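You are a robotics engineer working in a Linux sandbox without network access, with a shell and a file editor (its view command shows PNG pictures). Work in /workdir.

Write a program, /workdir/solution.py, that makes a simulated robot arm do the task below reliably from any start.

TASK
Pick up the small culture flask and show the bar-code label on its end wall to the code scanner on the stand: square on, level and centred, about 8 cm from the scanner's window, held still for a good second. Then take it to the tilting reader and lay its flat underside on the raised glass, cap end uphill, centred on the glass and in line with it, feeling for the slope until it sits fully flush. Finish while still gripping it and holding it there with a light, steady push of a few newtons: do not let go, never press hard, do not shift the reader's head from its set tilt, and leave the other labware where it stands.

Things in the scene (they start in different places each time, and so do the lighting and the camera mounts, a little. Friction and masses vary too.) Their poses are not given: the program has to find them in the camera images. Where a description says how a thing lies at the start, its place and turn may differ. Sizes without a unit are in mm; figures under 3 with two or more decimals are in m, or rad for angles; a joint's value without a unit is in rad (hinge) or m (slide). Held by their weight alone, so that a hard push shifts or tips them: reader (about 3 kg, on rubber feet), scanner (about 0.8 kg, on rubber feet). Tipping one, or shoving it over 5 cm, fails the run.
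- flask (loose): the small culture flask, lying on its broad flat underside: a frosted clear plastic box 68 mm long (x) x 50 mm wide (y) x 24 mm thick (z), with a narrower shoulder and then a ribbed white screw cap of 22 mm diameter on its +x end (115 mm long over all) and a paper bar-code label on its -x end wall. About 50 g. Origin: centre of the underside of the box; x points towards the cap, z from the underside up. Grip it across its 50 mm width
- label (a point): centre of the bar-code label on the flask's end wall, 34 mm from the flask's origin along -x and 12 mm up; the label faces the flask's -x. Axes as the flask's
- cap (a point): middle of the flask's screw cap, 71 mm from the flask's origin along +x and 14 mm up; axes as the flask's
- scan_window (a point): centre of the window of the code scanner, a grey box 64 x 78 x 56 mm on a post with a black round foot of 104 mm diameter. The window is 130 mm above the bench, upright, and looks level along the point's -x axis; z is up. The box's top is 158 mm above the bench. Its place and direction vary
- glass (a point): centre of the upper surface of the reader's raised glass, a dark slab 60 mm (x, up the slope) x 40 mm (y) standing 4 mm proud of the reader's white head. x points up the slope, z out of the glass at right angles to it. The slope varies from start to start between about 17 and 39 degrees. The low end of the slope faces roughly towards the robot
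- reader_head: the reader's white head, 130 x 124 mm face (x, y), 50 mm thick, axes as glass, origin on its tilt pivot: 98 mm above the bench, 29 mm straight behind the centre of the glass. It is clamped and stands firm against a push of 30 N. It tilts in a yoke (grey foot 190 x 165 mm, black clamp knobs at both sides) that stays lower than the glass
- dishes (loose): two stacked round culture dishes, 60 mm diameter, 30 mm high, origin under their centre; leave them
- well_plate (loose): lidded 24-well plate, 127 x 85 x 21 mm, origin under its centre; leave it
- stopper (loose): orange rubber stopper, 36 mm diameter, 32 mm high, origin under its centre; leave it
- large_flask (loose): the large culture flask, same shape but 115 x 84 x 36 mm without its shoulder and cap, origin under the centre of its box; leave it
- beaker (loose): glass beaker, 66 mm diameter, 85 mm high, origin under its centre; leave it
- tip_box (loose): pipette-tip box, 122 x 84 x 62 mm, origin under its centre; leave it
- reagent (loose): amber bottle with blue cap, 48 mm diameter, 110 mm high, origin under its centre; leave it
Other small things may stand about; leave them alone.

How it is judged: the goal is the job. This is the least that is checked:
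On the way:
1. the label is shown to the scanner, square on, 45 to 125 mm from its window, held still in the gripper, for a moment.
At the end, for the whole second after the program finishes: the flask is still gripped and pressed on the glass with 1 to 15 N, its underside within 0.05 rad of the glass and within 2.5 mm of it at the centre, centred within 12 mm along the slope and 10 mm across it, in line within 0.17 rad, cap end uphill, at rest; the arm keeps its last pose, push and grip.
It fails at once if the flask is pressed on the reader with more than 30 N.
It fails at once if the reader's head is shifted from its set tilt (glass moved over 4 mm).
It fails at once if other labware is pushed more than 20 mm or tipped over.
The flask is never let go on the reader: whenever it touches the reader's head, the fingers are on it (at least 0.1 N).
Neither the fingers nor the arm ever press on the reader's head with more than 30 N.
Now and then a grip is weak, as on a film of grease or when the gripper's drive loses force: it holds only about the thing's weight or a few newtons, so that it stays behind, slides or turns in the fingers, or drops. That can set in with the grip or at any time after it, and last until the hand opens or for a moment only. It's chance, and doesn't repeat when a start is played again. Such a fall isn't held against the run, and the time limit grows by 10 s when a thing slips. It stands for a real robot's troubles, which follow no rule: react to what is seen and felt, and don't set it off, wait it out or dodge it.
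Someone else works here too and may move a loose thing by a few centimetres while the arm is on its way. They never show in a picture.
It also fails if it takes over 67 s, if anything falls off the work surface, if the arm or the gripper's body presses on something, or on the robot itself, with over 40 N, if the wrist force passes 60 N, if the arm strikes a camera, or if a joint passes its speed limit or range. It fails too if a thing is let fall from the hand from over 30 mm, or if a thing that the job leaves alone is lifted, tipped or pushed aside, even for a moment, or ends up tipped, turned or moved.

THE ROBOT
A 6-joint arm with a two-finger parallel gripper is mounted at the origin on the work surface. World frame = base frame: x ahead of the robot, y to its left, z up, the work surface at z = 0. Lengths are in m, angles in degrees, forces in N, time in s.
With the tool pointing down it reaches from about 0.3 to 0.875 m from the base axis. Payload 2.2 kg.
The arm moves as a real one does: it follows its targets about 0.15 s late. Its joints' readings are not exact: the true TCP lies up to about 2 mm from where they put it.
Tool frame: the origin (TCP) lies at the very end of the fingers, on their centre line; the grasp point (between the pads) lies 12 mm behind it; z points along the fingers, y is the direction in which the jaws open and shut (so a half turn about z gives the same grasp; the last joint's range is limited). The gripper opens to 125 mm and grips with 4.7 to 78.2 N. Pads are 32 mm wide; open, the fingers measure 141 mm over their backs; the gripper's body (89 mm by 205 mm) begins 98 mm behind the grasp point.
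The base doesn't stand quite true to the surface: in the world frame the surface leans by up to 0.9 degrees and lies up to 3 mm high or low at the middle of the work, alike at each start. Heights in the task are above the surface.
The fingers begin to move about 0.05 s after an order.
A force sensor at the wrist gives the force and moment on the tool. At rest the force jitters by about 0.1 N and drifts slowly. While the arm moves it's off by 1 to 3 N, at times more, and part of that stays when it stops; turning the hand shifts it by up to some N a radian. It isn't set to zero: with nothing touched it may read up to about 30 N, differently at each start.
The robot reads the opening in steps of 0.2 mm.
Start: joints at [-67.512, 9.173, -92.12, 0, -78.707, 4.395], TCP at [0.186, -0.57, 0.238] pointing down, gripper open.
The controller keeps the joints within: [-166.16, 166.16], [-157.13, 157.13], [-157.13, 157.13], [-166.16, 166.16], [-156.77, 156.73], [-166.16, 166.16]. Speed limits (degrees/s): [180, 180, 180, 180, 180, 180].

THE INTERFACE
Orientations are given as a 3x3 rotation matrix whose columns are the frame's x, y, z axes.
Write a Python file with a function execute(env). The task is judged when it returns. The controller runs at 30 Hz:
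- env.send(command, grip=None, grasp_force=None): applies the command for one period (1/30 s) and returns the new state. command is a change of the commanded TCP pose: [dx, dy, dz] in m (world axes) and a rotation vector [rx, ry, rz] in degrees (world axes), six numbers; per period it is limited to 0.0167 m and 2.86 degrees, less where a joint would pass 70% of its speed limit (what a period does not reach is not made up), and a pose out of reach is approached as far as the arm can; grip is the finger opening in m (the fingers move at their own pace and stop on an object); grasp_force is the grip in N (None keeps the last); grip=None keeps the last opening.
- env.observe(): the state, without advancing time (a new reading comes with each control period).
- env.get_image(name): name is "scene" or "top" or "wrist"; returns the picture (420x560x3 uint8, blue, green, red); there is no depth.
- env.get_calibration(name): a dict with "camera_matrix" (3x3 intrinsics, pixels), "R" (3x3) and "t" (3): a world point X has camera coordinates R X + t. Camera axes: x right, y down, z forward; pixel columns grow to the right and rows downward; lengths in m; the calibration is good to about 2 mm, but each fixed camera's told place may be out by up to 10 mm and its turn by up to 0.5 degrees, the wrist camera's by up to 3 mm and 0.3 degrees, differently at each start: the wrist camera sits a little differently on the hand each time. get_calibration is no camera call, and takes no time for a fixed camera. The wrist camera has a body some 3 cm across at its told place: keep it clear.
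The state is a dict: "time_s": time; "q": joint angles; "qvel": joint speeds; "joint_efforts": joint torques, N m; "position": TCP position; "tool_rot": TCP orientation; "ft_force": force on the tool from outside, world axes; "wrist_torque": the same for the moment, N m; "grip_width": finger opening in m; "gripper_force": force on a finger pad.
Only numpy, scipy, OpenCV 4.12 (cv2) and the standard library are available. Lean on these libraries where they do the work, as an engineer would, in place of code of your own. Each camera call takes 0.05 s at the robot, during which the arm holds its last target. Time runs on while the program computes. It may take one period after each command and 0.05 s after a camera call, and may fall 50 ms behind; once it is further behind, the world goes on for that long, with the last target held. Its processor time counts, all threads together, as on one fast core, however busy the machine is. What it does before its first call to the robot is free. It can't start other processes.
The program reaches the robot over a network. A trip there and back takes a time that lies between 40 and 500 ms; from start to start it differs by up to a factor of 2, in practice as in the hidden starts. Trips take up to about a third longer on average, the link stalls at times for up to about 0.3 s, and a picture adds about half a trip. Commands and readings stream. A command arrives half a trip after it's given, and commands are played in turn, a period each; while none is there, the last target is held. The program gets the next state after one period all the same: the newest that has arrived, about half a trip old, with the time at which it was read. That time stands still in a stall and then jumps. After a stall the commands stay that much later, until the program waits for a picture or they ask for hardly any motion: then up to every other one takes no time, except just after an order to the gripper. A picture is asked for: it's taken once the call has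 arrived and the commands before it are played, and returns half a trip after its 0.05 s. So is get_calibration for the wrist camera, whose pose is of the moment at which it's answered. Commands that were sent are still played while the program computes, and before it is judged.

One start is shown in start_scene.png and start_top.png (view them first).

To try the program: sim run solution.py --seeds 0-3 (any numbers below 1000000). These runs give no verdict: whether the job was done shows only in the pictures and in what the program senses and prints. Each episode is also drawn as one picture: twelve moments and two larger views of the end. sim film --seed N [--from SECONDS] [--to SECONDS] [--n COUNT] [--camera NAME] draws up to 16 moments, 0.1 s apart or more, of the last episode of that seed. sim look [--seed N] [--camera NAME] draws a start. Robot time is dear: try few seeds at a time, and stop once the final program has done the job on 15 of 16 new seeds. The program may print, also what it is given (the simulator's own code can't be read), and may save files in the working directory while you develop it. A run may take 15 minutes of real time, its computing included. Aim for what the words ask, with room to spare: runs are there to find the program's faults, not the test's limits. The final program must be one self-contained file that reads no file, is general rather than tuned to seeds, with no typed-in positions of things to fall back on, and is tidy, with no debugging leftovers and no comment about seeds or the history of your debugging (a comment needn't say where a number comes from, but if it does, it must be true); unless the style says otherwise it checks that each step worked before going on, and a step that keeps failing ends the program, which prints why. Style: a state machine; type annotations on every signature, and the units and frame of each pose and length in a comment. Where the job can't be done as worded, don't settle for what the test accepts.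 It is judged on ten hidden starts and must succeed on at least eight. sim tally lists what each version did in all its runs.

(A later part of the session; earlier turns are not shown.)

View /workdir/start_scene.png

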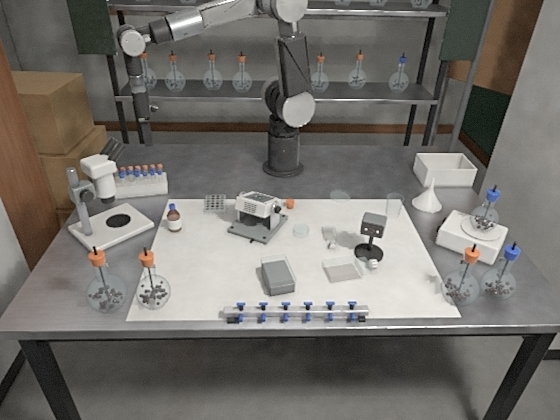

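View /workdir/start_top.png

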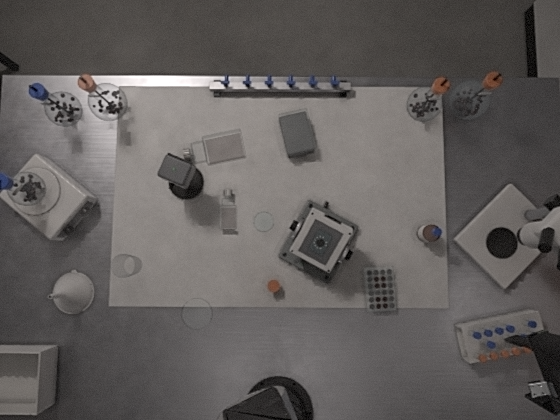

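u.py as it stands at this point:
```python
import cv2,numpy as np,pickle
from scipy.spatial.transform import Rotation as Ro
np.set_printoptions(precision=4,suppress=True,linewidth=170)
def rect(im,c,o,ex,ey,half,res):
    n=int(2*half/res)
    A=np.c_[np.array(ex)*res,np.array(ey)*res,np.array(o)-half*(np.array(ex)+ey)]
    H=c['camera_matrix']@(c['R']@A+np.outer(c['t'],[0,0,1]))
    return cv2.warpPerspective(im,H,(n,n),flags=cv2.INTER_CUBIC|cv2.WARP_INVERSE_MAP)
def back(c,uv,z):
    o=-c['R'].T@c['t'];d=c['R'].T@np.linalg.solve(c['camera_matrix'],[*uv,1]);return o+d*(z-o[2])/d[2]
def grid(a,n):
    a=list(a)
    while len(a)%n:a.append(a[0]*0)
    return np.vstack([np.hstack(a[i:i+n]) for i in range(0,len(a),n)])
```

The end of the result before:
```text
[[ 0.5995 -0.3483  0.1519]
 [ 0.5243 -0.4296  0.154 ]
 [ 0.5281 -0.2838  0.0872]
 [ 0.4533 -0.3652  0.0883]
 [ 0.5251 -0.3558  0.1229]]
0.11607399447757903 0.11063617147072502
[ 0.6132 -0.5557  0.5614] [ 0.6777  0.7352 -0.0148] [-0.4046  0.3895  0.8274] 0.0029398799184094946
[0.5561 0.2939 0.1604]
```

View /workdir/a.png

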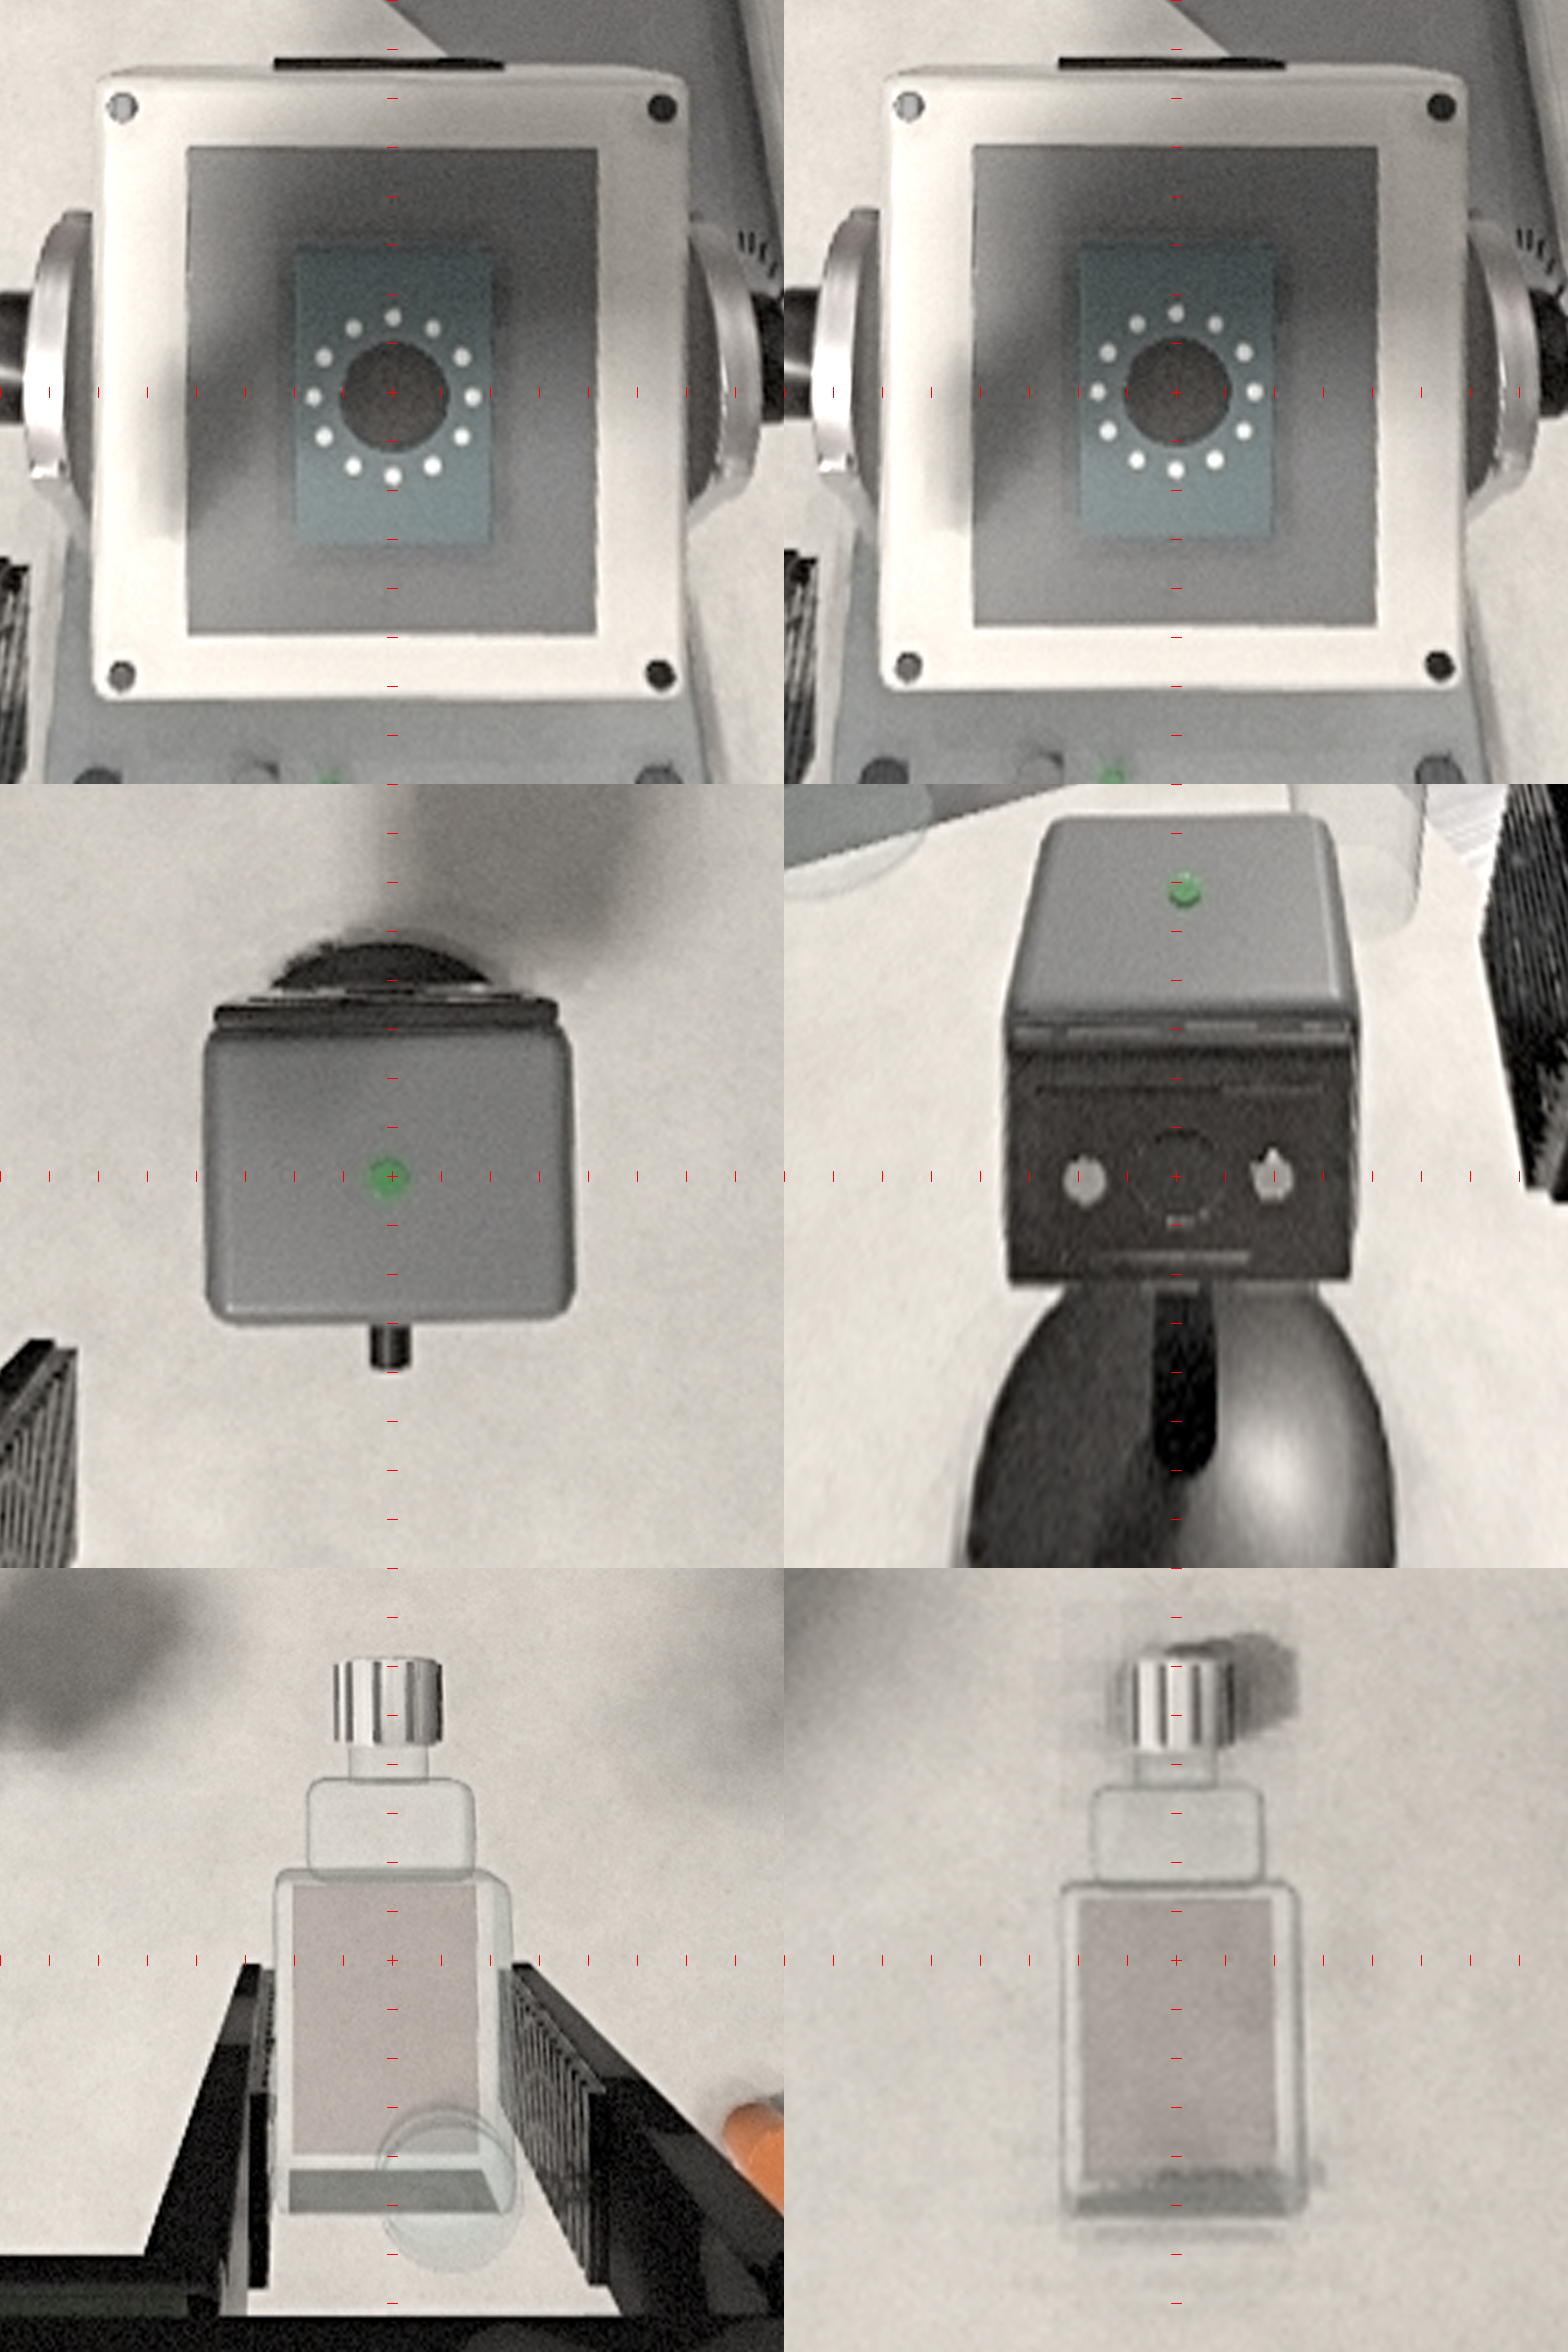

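```bash
cd /workdir; mkdir -p scenes; for s in $(seq 0 39); do f=$(sim look --seed $s --camera scene | awk '{print $2}'); mv $f scenes/$s.png; done
cat > p1.py <<'E'
"""Show a culture flask's label to the code scanner, then hold the flask flush on the reader.

Conventions: lengths in m, angles in rad, forces in N, times in s, unless a comment says
otherwise. A pose is a 4x4 matrix; "X in Y" takes coordinates from frame X to frame Y. The
frames are the task's own (world, tool, flask, glass), plus "scanner": origin at the centre of
the top of the scanner's box, x along its line of sight, z up.
"""
from __future__ import annotations

from dataclasses import dataclass
from enum import Enum, auto
from typing import Any, Callable, Iterable, Sequence

import cv2
import numpy as np
from scipy.optimize import least_squares
from scipy.spatial.transform import Rotation

Array = np.ndarray
cv2.setNumThreads(1)

# ---------------------------------------------------------------------------- dimensions
FLASK_WIDTH = 0.050                     # m, along flask y
LABEL = (-0.034, 0.0, 0.012)            # m, flask frame
SCANNER_TOP = 0.158                     # m above the bench
WINDOW = (0.036, 0.0, -0.028)           # m, scanner frame
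PIVOT_HEIGHT = 0.098                    # m above the bench
PIVOT_DEPTH = 0.029                     # m, behind the glass along glass -z
MID_SLOPE = np.radians(28)              # rad, middle of the reader's range of tilt
REACH = (0.25, 0.875)                   # m from the base axis: where things are looked for


# ---------------------------------------------------------------------------- geometry
def pose(xyz: Sequence[float] = (0, 0, 0), yaw: float = 0, pitch: float = 0,
         roll: float = 0) -> Array:
    """Pose at xyz (m, parent frame), turned about its z, then y, then x (rad)."""
    result = np.eye(4)
    result[:3, :3] = Rotation.from_euler("ZYX", [yaw, pitch, roll]).as_matrix()
    result[:3, 3] = xyz
    return result


def transform(frame: Array, points: Array) -> Array:
    """Points (m) given in a frame, expressed in that frame's parent."""
    return np.asarray(points) @ frame[:3, :3].T + frame[:3, 3]


def heading(frame: Array) -> float:
    """Direction of a frame's x axis about its parent's z (rad)."""
    return float(np.arctan2(frame[1, 0], frame[0, 0]))


def bearing(frame: Array) -> float:
    """Direction from the robot's base to a world pose (rad about world z)."""
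    return float(np.arctan2(frame[1, 3], frame[0, 3]))


def wrap(angle: float) -> float:
    """The same angle within -pi..pi (rad)."""
    return (angle + np.pi) % (2 * np.pi) - np.pi


def at_height(frame: Array, z: float) -> Array:
    """A copy of a world pose at world height z (m)."""
    result = frame.copy()
    result[2, 3] = z
    return result


def nudged(frame: Array, step: Array) -> Array:
    """A pose shifted by step[:3] (m) and turned by the vector step[3:] (rad), in its own axes."""
    change = np.eye(4)
    change[:3, :3] = cv2.Rodrigues(np.asarray(step[3:], float))[0]
    change[:3, 3] = step[:3]
    return frame @ change


def difference(start: Array, end: Array) -> Array:
    """The step (m, rad; axes of start) that nudges one pose onto another."""
    change = np.linalg.inv(start) @ end
    return np.r_[change[:3, 3], Rotation.from_matrix(change[:3, :3]).as_rotvec()]


# ---------------------------------------------------------------------------- pictures
@dataclass
class View:
    """A picture with its calibration."""
    image: Array        # blue, green, red
    matrix: Array       # intrinsics, pixels
    camera: Array       # pose: camera in world

    def project(self, points: Array) -> Array:
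        """Pixels of world points (m)."""
        rays = (points - self.camera[:3, 3]) @ self.camera[:3, :3] @ self.matrix.T
        return rays[..., :2] / rays[..., 2:]

    def rectify(self, plane: Array, half: float, step: float) -> Array:
        """Log brightness of the x-y plane of a world pose, +-half m, at step m per pixel.

        Columns follow the plane's x and rows its y.
        """
        count = round(half / step)
        grid = np.array([[step, 0, -count * step], [0, step, -count * step], [0, 0, 0], [0, 0, 1]])
        homography = self.matrix @ (np.linalg.inv(self.camera) @ plane @ grid)[:3]
        footprint = np.linalg.norm(plane[:3, 3] - self.camera[:3, 3]) / self.matrix[0, 0]
        smooth = cv2.GaussianBlur(self.image.astype(np.float32), (0, 0),
                                  max(0.4 * step / footprint, 0.4))
        flat = cv2.warpPerspective(smooth, homography, (2 * count + 1,) * 2,
                                   flags=cv2.INTER_LINEAR | cv2.WARP_INVERSE_MAP,
                                   borderMode=cv2.BORDER_REPLICATE)
        return np.log(flat + 8)


def grey(image: Array) -> Array:
    """Mean of the colour channels."""
    return cv2.transform(image, np.full((1, 3), 1 / 3))


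def detail(image: Array, sigma: float) -> Array:
    """What is left of an image without its slow changes (sigma in pixels)."""
    return image - cv2.GaussianBlur(image, (0, 0), sigma)


def paint(patches: Iterable[tuple[Array, float]], half: float, step: float,
          yaw: float = 0) -> Array:
    """Template of +-half m at step m per pixel from (outline in m, shade) pairs, turned by yaw."""
    count, fine = round(half / step), 3
    canvas = np.zeros(((2 * count + 1) * fine,) * 2, np.float32)
    turn = np.array([[np.cos(yaw), np.sin(yaw)], [-np.sin(yaw), np.cos(yaw)]])
    for outline, shade in patches:
        pixels = (outline @ turn / step + count) * fine + 1
        cv2.fillPoly(canvas, [np.round(pixels * 16).astype(np.int32)], shade, shift=4)
    return cv2.resize(canvas, (2 * count + 1,) * 2, interpolation=cv2.INTER_AREA)


def box(x0: float, x1: float, half_y: float) -> Array:
    """Anticlockwise outline of a rectangle symmetric about the x axis (given in mm, returned in m)."""
    return np.array([[x0, -half_y], [x1, -half_y], [x1, half_y], [x0, half_y]]) / 1000


def disc(radius: float, x: float = 0, y: float = 0) -> Array:
    """Anticlockwise outline of a circle (given in mm, returned in m)."""
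    angles = np.linspace(0, 2 * np.pi, 20, endpoint=False)
    return (radius * np.c_[np.cos(angles), np.sin(angles)] + [x, y]) / 1000


def correlate(image: Array, template: Array, floor: float) -> Array:
    """Normalised correlation at every pixel; contrast below floor counts as none."""
    template = template - template.mean()
    support = (cv2.dilate((np.abs(template) > 0.15 * np.abs(template).max()).astype(np.uint8),
                          np.ones((5, 5), np.uint8))).astype(np.float32)
    template = template * support
    template -= support * template.sum() / support.sum()
    energy = cv2.filter2D(image * image, -1, support) + floor ** 2 * support.sum()
    return cv2.filter2D(image, -1, template / np.linalg.norm(template)) / np.sqrt(energy)


def best_poses(scores: Array, yaws: Array, plane: Array, step: float,
               count: int) -> list[tuple[float, Array]]:
    """Best separate (score, world pose) pairs of a yaw x row x column stack over a plane."""
    best = scores.max(axis=0)
    found = []
    for _ in range(count):
        row, column = np.unravel_index(best.argmax(), best.shape)
        x, y = (np.array([column, row]) - len(best) // 2) * step
        found.append((float(best[row, column]),
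                      plane @ pose((x, y, 0), yaws[scores[:, row, column].argmax()])))
        cv2.circle(best, (int(column), int(row)), round(0.04 / step), -9.0, -1)
    return found


def within_reach(plane: Array, size: int, step: float) -> Array:
    """Mask of the pixels of a rectified level plane that lie in the arm's forward reach."""
    x, y = np.meshgrid(*[(np.arange(size) - size // 2) * step] * 2)
    world = transform(plane, np.dstack([x, y, 0 * x]))
    radius = np.hypot(world[..., 0], world[..., 1])
    return (radius > REACH[0]) & (radius < REACH[1]) & (world[..., 0] > 0.1)


# ---------------------------------------------------------------------------- edge fitting
class Edge(Enum):
    """Look of a model edge, walking along it and seen from above."""
    DARK_LEFT = auto()
    EITHER = auto()
    DARK_LINE = auto()


@dataclass
class Model:
    """Short pieces of a thing's visible edges."""
    points: Array       # m, the thing's frame
    tangents: Array     # unit vectors, the thing's frame
    kinds: Array        # Edge values


def edge_model(lines: Iterable[tuple[Sequence[float], Sequence[float], Edge]]) -> Model:
    """Model from (start, end, look) lines, in mm in the thing's frame."""
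    points, tangents, kinds = [], [], []
    for start, end, kind in lines:
        span = np.subtract(end, start)
        count = max(int(np.linalg.norm(span) / 4), 2)
        for share in (np.arange(count) + 0.5) / count:
            points.append((start + share * span) / 1000)
            tangents.append(span / np.linalg.norm(span))
            kinds.append(kind.value)
    return Model(np.array(points), np.array(tangents), np.array(kinds))


def rim(x0: float, x1: float, half_y: float, z: float, kind: Edge,
        corner: float = 2) -> list[tuple[Sequence[float], Sequence[float], Edge]]:
    """The right, front, left and rear sides of a level rectangle without its corners (mm)."""
    x, y = (x0 + corner, x1 - corner), half_y - corner
    return [((x[0], -half_y, z), (x[1], -half_y, z), kind), ((x1, -y, z), (x1, y, z), kind),
            ((x[1], half_y, z), (x[0], half_y, z), kind), ((x0, y, z), (x0, -y, z), kind)]


def find_edges(view: View, shades: Array, model: Model, placed: Array,
               reach: float) -> tuple[Array, Array, Array]:
    """Search up to reach pixels across each piece of a model placed in the world.

    Returns the pixels found, the search directions, and weights (0 where nothing shows).
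    """
    centre = view.project(transform(placed, model.points))
    along = view.project(transform(placed, model.points + 1e-3 * model.tangents)) - centre
    along /= np.linalg.norm(along, axis=1, keepdims=True)
    across = np.c_[-along[:, 1], along[:, 0]]
    offsets = np.arange(-reach - 1.5, reach + 1.75, 0.5)
    line = centre[:, None] + offsets[None, :, None] * across[:, None]
    profile = np.mean([cv2.remap(shades, (line + shift * along[:, None]).astype(np.float32), None,
                                 cv2.INTER_LINEAR, borderMode=cv2.BORDER_REPLICATE)
                       for shift in (-2, -1, 0, 1, 2)], axis=0)
    slope = profile[:, 4:] - profile[:, :-4]
    dip = 2 * (np.minimum(profile[:, 4:], profile[:, :-4]) - profile[:, 2:-2])
    kinds = model.kinds[:, None]
    response = np.select([kinds == Edge.DARK_LEFT.value, kinds == Edge.EITHER.value],
                         [slope, np.abs(slope)], dip)
    before, middle, after = response[:, :-2], response[:, 1:-1], response[:, 2:]
    offsets = offsets[3:-3]
    peaks = np.where((middle >= before) & (middle > after), middle, 0)
    pick = (np.arange(len(centre)), (peaks * np.exp(-(offsets / reach) ** 2)).argmax(axis=1))
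    bend = np.minimum(before[pick] - 2 * middle[pick] + after[pick], -1e-6)
    shift = offsets[pick[1]] + np.clip(0.25 * (before[pick] - after[pick]) / bend, -0.5, 0.5)
    contrast = peaks[pick] / (profile.mean(axis=1) + 8)
    return centre + shift[:, None] * across, across, np.clip((contrast - 0.015) / 0.04, 0, 1)


def fit_edges(views: Sequence[View], model: Model, guess: Array, free: Sequence[int],
              reaches: Sequence[float] = (5, 3, 2)) -> tuple[Array, float]:
    """Refine a world pose over the free entries of a nudge (x, y, z, roll, pitch, yaw).

    Returns the pose and the share of the model's edges that are seen where it puts them.
    """
    shades = [cv2.GaussianBlur(grey(view.image.astype(np.float32)), (0, 0), 0.6) for view in views]
    scale = np.eye(6)[list(free)] * [1e-3, 1e-3, 1e-3, 0.02, 0.02, 0.02]

    def misses(amounts: Array) -> Array:
        """Distances (pixels) between the nudged model and the edges found."""
        points = transform(nudged(guess, amounts @ scale), model.points)
        return np.concatenate([((view.project(points) - pixels) * across).sum(axis=1)
                               for view, (pixels, across, _) in zip(views, found)])

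    def residuals(amounts: Array) -> Array:
        """Weighted misses, and a faint pull towards the guess."""
        return np.r_[weights * misses(amounts), 0.03 * amounts]

    for reach in reaches:
        found = [find_edges(view, shade, model, guess, reach) for view, shade in zip(views, shades)]
        weights = np.concatenate([weight for _, _, weight in found])
        amounts = least_squares(residuals, np.zeros(len(free)), loss="cauchy",
                                f_scale=reach / 5, max_nfev=10, xtol=1e-3, ftol=1e-3).x
        seen = float(np.mean((np.abs(misses(amounts)) < 0.8) & (weights > 0.2)))
        guess = nudged(guess, amounts @ scale)
    return guess, seen


# ---------------------------------------------------------------------------- the reader
# Outlines and edges are in mm in the glass frame: white face, grey panel, glass, lamps, lens.
READER_LOOK = [(box(-65, 65, 62), 0.5), (box(-50, 50, 42), -0.3), (box(-30, 30, 20), -0.4),
               (disc(11), -0.9)] + [(disc(1.8, 16 * np.cos(a), 16 * np.sin(a)), 0.6)
                                    for a in np.radians(np.arange(0, 360, 30))]
READER_EDGES = edge_model(
    rim(-50, 50, 42, -3.7, Edge.DARK_LEFT)
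    + [((*a, 0), (*b, 0), Edge.DARK_LEFT)
       for a, b in zip(1000 * disc(11)[::2], 1000 * np.roll(disc(11), -1, axis=0)[::2])])
BENCH_MIDDLE = (0.5, 0.0)               # m, world: centre of the rectified overview


def spot_readers(top: View) -> list[Array]:
    """Likely rough poses of the glass in the world, best first."""
    step, plane = 0.004, pose((*BENCH_MIDDLE, PIVOT_HEIGHT + PIVOT_DEPTH * np.cos(MID_SLOPE)))
    image = np.clip(detail(grey(top.rectify(plane, 0.6, step)), 4), -0.3, 0.3)
    look = [(outline * [0.92, 1], shade) for outline, shade in READER_LOOK]
    yaws = np.radians(np.arange(-90, 90, 7.5))
    scores = np.array([correlate(image, detail(paint(look, 0.09, step, yaw), 4), 0.05)
                       for yaw in yaws]) * within_reach(plane, len(image), step)
    found = [place for _, place in best_poses(scores, yaws, plane, step, 2)]
    return [pose(place[:3, 3], bearing(place), -MID_SLOPE) for place in found]


def locate_reader(view: View, rough: Array) -> tuple[Array, float]:
    """Glass in world, and the share of its edges seen, from a wrist picture and a rough pose."""
    step, yaws = 0.002, np.radians(np.arange(-60, 61, 5))
    image = np.clip(detail(grey(view.rectify(rough, 0.13, step)), 4), -0.3, 0.3)
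    scores = np.array([correlate(image, detail(paint(READER_LOOK, 0.09, step, yaw), 4), 0.05)
                       for yaw in yaws])
    _, place = best_poses(scores, yaws, rough, step, 1)[0]
    sight = place[:3, 3] - view.camera[:3, 3]
    centre = place[:3, 3] + sight * (rough[2, 3] - place[2, 3]) / sight[2]
    fits = [fit_edges([view], READER_EDGES, pose(centre, heading(place), -slope),
                      (0, 1, 2, 4, 5), (9, 5, 2)) for slope in MID_SLOPE + np.radians([-7, 7])]
    return max(fits, key=lambda fit: fit[1])


# ---------------------------------------------------------------------------- the scanner
# mm, scanner frame: the outline of the box from above, with the black bezel at its front.
SCANNER_EDGES = edge_model(rim(-32, 36, 39, -4, Edge.EITHER, corner=7))
LAMP_RISE = 0.001                       # m, the green lamp above the top of the box


def spot_scanners(top: View, scene: View) -> list[Array]:
    """Likely rough poses of the scanner in the world (any yaw): a dark box over a black disc."""
    step = 0.005
    total = 0
    for view in (top, scene):
        for height, radius in ((0.008, 48), (0.135, 32)):
            plane = pose((*BENCH_MIDDLE, height))
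            image = grey(view.rectify(plane, 0.65, step))
            inner = paint([(disc(radius), 1)], 0.09, step)
            outer = paint([(disc(radius + 35), 1), (disc(radius + 12), 0)], 0.09, step)
            darker = cv2.filter2D(image, -1, outer / outer.sum() - inner / inner.sum())
            total = total + np.sqrt(np.maximum(cv2.dilate(darker, np.ones((5, 5))), 0))
    plane = pose((*BENCH_MIDDLE, SCANNER_TOP))
    scores = cv2.GaussianBlur(total, (0, 0), 2) * within_reach(plane, len(total), step)
    return [place for _, place in best_poses(scores[None], np.zeros(1), plane, step, 3)]


def find_lamp(view: View, rough: Array, half: float) -> Array | None:
    """World point (m) of the green lamp in the plane of a rough scanner pose, within half m."""
    step, plane = 0.001, rough @ pose((0, 0, LAMP_RISE))
    blue, green, red = cv2.split(view.rectify(plane, half, step))
    tint = cv2.GaussianBlur(green - (blue + red) / 2, (0, 0), 2)
    tint -= cv2.GaussianBlur(tint, (0, 0), 8)
    _, peak, _, (column, row) = cv2.minMaxLoc(tint)
    if peak < 0.04:
        return None
    _, labels = cv2.connectedComponents((tint > peak / 2).astype(np.uint8))
    rows, columns = np.nonzero(labels == labels[row, column])
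    x, y = (np.array([columns.mean(), rows.mean()]) - len(tint) // 2) * step
    return transform(plane, [x, y, 0])


def locate_scanner(view: View, rough: Array) -> tuple[Array, float]:
    """Scanner in world, and the share of its edges seen, from a wrist picture taken above it."""
    lamp = find_lamp(view, rough, 0.06)
    if lamp is None:
        return rough, 0.0
    centre = lamp - [0, 0, LAMP_RISE]
    step, plane = 0.001, pose(centre - [0, 0, 0.004])
    image = grey(view.rectify(plane, 0.06, step))
    slopes = np.dstack(np.gradient(cv2.GaussianBlur(image, (0, 0), 1.5))[::-1])

    def sample(source: Array, points: Array, yaw: float) -> Array:
        """Values of a rectified image at points (m, scanner frame) turned by yaw."""
        pixels = transform(pose(yaw=yaw), points)[None, :, :2] / step + len(image) // 2
        return cv2.remap(source, pixels.astype(np.float32), None, cv2.INTER_LINEAR)[0]

    def outline_score(yaw: float) -> float:
        """How strongly the picture changes across the outline rather than along it."""
        along = transform(pose(yaw=yaw), SCANNER_EDGES.tangents)[:, :2]
        slope = sample(slopes, SCANNER_EDGES.points, yaw)
        across = np.abs(slope[:, 0] * along[:, 1] - slope[:, 1] * along[:, 0])
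        return float(np.minimum(across - np.abs((slope * along).sum(axis=1)), 0.1).mean())

    yaw = max(np.radians(np.arange(0, 360, 3)), key=outline_score)
    bezel = np.array([(0.0345, y, 0) for y in np.linspace(-0.03, 0.03, 21)])
    yaw = min((yaw, yaw + np.pi), key=lambda a: np.percentile(sample(image, bezel, a), 75))
    return fit_edges([view], SCANNER_EDGES, pose(centre, yaw), (0, 1, 5), (3, 2))


# ---------------------------------------------------------------------------- the flask
# mm, flask frame: the pink medium, the back of the label, the shoulder and the cap.
FLASK_EDGES = edge_model(
    rim(-30, 30, 21, 5, Edge.DARK_LEFT)
    + [((-34, 18, 21), (-34, -18, 21), Edge.DARK_LEFT), ((-34, -18, 4), (-34, 18, 4), Edge.DARK_LEFT)]
    + rim(34, 55, 17.5, 21, Edge.DARK_LINE, corner=4)[:3]
    + rim(62, 80, 11, 19, Edge.EITHER, corner=3)[1::2])
FLASK_SHADES = [(box(-35, 35, 25.5), -0.13), (box(-33.5, 33.5, 24), -0.04), (box(34, 56, 18), -0.13),
                (box(35, 54.5, 16.5), -0.03), (box(-30, 30, 21), -0.17), (box(62, 80, 11), -0.15)]
FLASK_TINT = [(box(-30, 30, 21), 1.0)]
FLASK_RIBS = [(box(62, 80, 11), 1.0)]


def spot_flasks(view: View, around: Array, half: float, step: float,
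                count: int) -> list[tuple[float, Array]]:
    """Likely (score, flask in world) pairs within half m of a pose on the bench, best first."""
    lift, middle = 0.010, 0.022         # m, flask frame: z and x of the templates' centre
    plane = pose(around[:3, 3] + [0, 0, lift])
    colours = view.rectify(plane, half, step)
    blur = 0.008 / step
    bright = grey(colours)
    shade = np.clip(detail(bright, blur), -0.12, 0.12)
    tint = cv2.GaussianBlur(colours[..., 2] - colours[..., 1], (0, 0), 0.003 / step)
    tint = np.clip(detail(tint, 2 * blur), -0.04, 0.04)
    ribs = cv2.GaussianBlur(np.minimum(np.abs(detail(bright, 0.003 / step)), 0.15), (0, 0), blur / 3)
    layers = ((shade, FLASK_SHADES, blur, 0.015, 0.45), (tint, FLASK_TINT, 2 * blur, 0.004, 0.35),
              (detail(ribs, 2 * blur), FLASK_RIBS, 2 * blur, 0.008, 0.2))
    yaws = np.radians(np.arange(0, 360, 10))
    scores = np.zeros((len(yaws), *shade.shape), np.float32)
    for image, look, sigma, floor, weight in layers:
        centred = [(outline - [middle, 0], value) for outline, value in look]
        for score, yaw in zip(scores, yaws):
            template = detail(paint(centred, 0.075, step, yaw), sigma)
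            score += weight * correlate(image, template, floor)
    scores *= within_reach(plane, len(shade), step)
    return [(score, place @ pose((-middle, 0, -lift)))
            for score, place in best_poses(scores, yaws, plane, step, count)]
E
cat > t1.py <<'E'
from u import *
from p1 import *
import time
S=pickle.load(open('d/e1.pkl','rb'))['shots']
def V(im,c):
    T=np.eye(4);T[:3,:3]=c['R'].T;T[:3,3]=-c['R'].T@c['t'];return View(im,c['camera_matrix'],T)
if __name__=='__main__':
  out=[]
  for i in range(40):
    top=V(cv2.imread(f'tops/{i}.png'),S[0][2]);sc=V(cv2.imread(f'scenes/{i}.png'),S[1][2])
    t0=time.process_time();r=spot_readers(top);t1=time.process_time();s=spot_scanners(top,sc);t2=time.process_time();f=spot_flasks(top,pose((.5,0,0)),.5,.004,3);t3=time.process_time()
    d=np.linalg.inv(f[0][1])@r[0]
    print(i,r[0][:2,3],s[0][:2,3],f[0][1][:2,3],round(np.degrees(heading(f[0][1]))),np.array([x[0] for x in f]),d[:2,3],np.round([t1-t0,t2-t1,t3-t2],2))
    im=top.image.copy();P=lambda T,p=(0,0,0):tuple(int(round(v)) for v in top.project(transform(T,p)))
    cv2.circle(im,P(r[0]),6,(0,0,255));cv2.circle(im,P(s[0]),6,(0,255,0));cv2.arrowedLine(im,P(f[0][1]),P(f[0][1],(.08,0,0)),(255,0,0))
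    out.append(im[90:320,70:470])
  cv2.imwrite('a.png',grid(out,5))
E
python3 t1.py
```

View /workdir/a.png

```text
0 [ 0.532 -0.356] [0.555 0.275] [0.558 0.08 ] 0 [0.4597 0.3752 0.344 ] [-0.026 -0.436] [0.6  0.08 2.18]
1 [ 0.492 -0.1  ] [ 0.49  -0.625] [0.5129 0.107 ] -30 [0.3746 0.3554 0.2959] [ 0.0854 -0.1897] [0.54 0.06 1.94]
2 [ 0.596 -0.336] [0.525 0.405] [ 0.6005 -0.0033] -70 [0.4129 0.4074 0.3088] [ 0.3111 -0.118 ] [0.54 0.08 2.17]
3 [ 0.608 -0.356] [ 0.48  -0.625] [0.661  0.0551] -60 [0.5065 0.3987 0.3074] [ 0.3295 -0.2514] [0.57 0.08 2.18]
4 [ 0.556 -0.168] [0.54  0.355] [0.8433 0.1285] 20 [0.3112 0.3036 0.2973] [-0.3714 -0.1803] [0.56 0.08 1.78]
5 [ 0.524 -0.152] [0.59  0.305] [0.328 0.45 ] 90 [0.4075 0.3511 0.3462] [-0.602 -0.196] [0.51 0.07 1.89]
6 [ 0.592 -0.156] [0.55 0.37] [ 0.314 -0.5  ] 180 [0.4069 0.3411 0.3049] [-0.278 -0.344] [0.44 0.08 2.08]
7 [ 0.488 -0.232] [ 0.465 -0.63 ] [ 0.5605 -0.0153] -70 [0.4875 0.3815 0.3008] [ 0.1788 -0.1422] [0.55 0.08 2.17]
8 [ 0.604 -0.268] [0.6 0.3] [0.4965 0.0967] -70 [0.406  0.363  0.3467] [ 0.3795 -0.0237] [0.57 0.08 2.19]
9 [ 0.668 -0.208] [0.565 0.42 ] [0.6958 0.0457] -100 [0.4638 0.3977 0.3059] [0.2546 0.0167] [0.58 0.08 1.96]
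10 [ 0.588 -0.248] [ 0.485 -0.575] [0.6033 0.0315] -20 [0.3658 0.339  0.307 ] [ 0.0812 -0.2679] [0.43 0.06 1.74]
11 [ 0.592 -0.292] [0.54  0.275] [ 0.5393 -0.0725] -20 [0.306  0.3054 0.304 ] [ 0.1246 -0.1883] [0.44 0.06 1.66]
12 [ 0.652 -0.272] [0.575 0.355] [ 0.4798 -0.4017] 100 [0.3535 0.348  0.3393] [ 0.0978 -0.1921] [0.44 0.08 2.13]
13 [ 0.536 -0.184] [0.525 0.37 ] [0.6045 0.0927] -70 [0.3878 0.3571 0.3265] [ 0.2366 -0.159 ] [0.6  0.08 2.36]
14 [ 0.54  -0.148] [ 0.45 -0.15] [0.5871 0.0141] -40 [0.3638 0.3188 0.2867] [ 0.0681 -0.1545] [0.56 0.08 2.24]
15 [ 0.512 -0.164] [0.51 0.36] [ 0.6151 -0.0219] -40 [0.392  0.313  0.2921] [ 0.0124 -0.1752] [0.58 0.08 1.83]
16 [ 0.504 -0.324] [0.525 0.435] [ 0.46  -0.498] 90 [0.5102 0.3781 0.3179] [ 0.174 -0.044] [0.53 0.05 1.56]
17 [ 0.508 -0.348] [0.55  0.335] [0.7045 0.1207] -70 [0.3966 0.3781 0.3655] [ 0.3732 -0.3449] [0.43 0.06 1.83]
18 [ 0.652 -0.184] [ 0.49  -0.625] [ 0.7431 -0.269 ] -150 [0.3468 0.3071 0.3056] [ 0.0364 -0.1191] [0.58 0.08 2.26]
19 [ 0.612 -0.268] [0.62 0.32] [0.5431 0.0861] -40 [0.3687 0.3224 0.3192] [ 0.2804 -0.227 ] [0.41 0.07 1.75]
20 [ 0.556 -0.256] [0.455 0.335] [0.449  0.0991] -60 [0.4115 0.4104 0.3243] [ 0.361  -0.0849] [0.51 0.07 1.92]
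21 [ 0.568 -0.176] [0.61  0.325] [0.5103 0.0038] -10 [0.3475 0.2964 0.2961] [ 0.088  -0.1671] [0.56 0.06 1.79]
22 [ 0.584 -0.292] [0.57 0.36] [0.6271 0.0621] -40 [0.4266 0.3409 0.3377] [ 0.1946 -0.299 ] [0.57 0.09 1.81]
23 [ 0.552 -0.24 ] [0.665 0.275] [0.4878 0.0097] -100 [0.4531 0.3965 0.3712] [0.2347 0.1066] [0.46 0.07 2.05]
24 [ 0.516 -0.18 ] [ 0.46  -0.625] [0.5433 0.1205] 20 [0.3754 0.347  0.3337] [-0.1284 -0.273 ] [0.53 0.09 1.92]
25 [ 0.528 -0.336] [0.58  0.375] [ 0.601  -0.4431] 60 [0.3271 0.311  0.2855] [0.0562 0.1167] [0.46 0.07 2.22]
26 [ 0.468 -0.328] [0.515 0.34 ] [0.6103 0.0402] 10 [0.3029 0.2845 0.2765] [-0.2041 -0.3379] [0.57 0.08 2.27]
27 [ 0.588 -0.224] [ 0.495 -0.615] [0.558 0.128] 0 [0.3474 0.3322 0.3114] [ 0.03  -0.352] [0.57 0.08 2.24]
28 [ 0.604 -0.096] [0.57 0.35] [0.5209 0.117 ] 30 [0.429  0.3273 0.3018] [-0.0346 -0.226 ] [0.58 0.09 2.21]
29 [ 0.528 -0.256] [ 0.495 -0.62 ] [0.5673 0.1365] 20 [0.3944 0.2993 0.2974] [-0.1712 -0.3554] [0.59 0.08 2.09]
30 [ 0.492 -0.256] [ 0.51  -0.645] [0.6143 0.0562] 10 [0.3685 0.3638 0.3265] [-0.1747 -0.2862] [0.59 0.09 2.27]
31 [ 0.584 -0.232] [0.44 0.35] [0.6033 0.0235] -20 [0.337  0.3109 0.3052] [ 0.0692 -0.2467] [0.6  0.08 2.27]
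32 [ 0.696 -0.22 ] [ 0.5  -0.62] [0.4553 0.1515] -20 [0.4621 0.3938 0.3204] [ 0.3532 -0.2668] [0.61 0.09 2.27]
33 [ 0.592 -0.224] [ 0.49 -0.62] [0.564 0.014] -90 [0.4315 0.407  0.3514] [0.238 0.028] [0.62 0.09 2.29]
34 [ 0.52 -0.08] [ 0.48  -0.635] [ 0.394 -0.5  ] 0 [0.324  0.3167 0.3167] [0.126 0.42 ] [0.6  0.08 2.28]
35 [ 0.592 -0.336] [0.53  0.295] [ 0.6845 -0.4247] 70 [0.3386 0.3228 0.2877] [0.0517 0.1172] [0.58 0.09 2.27]
36 [ 0.512 -0.34 ] [0.53  0.265] [ 0.194 -0.5  ] 180 [0.363  0.3618 0.3158] [-0.318 -0.16 ] [0.54 0.07 1.95]
37 [ 0.528 -0.208] [0.51 0.36] [ 0.571  -0.0231] 120 [0.4103 0.4018 0.3972] [-0.1387  0.1297] [0.47 0.08 1.87]
38 [ 0.68  -0.168] [ 0.5   -0.635] [0.5673 0.0355] -20 [0.3715 0.2904 0.2877] [ 0.1755 -0.1527] [0.51 0.07 1.94]
39 [ 0.48  -0.264] [0.6   0.305] [ 0.5511 -0.461 ] -150 [0.3861 0.3627 0.3453] [-0.037  -0.2061] [0.49 0.07 1.8 ]
```

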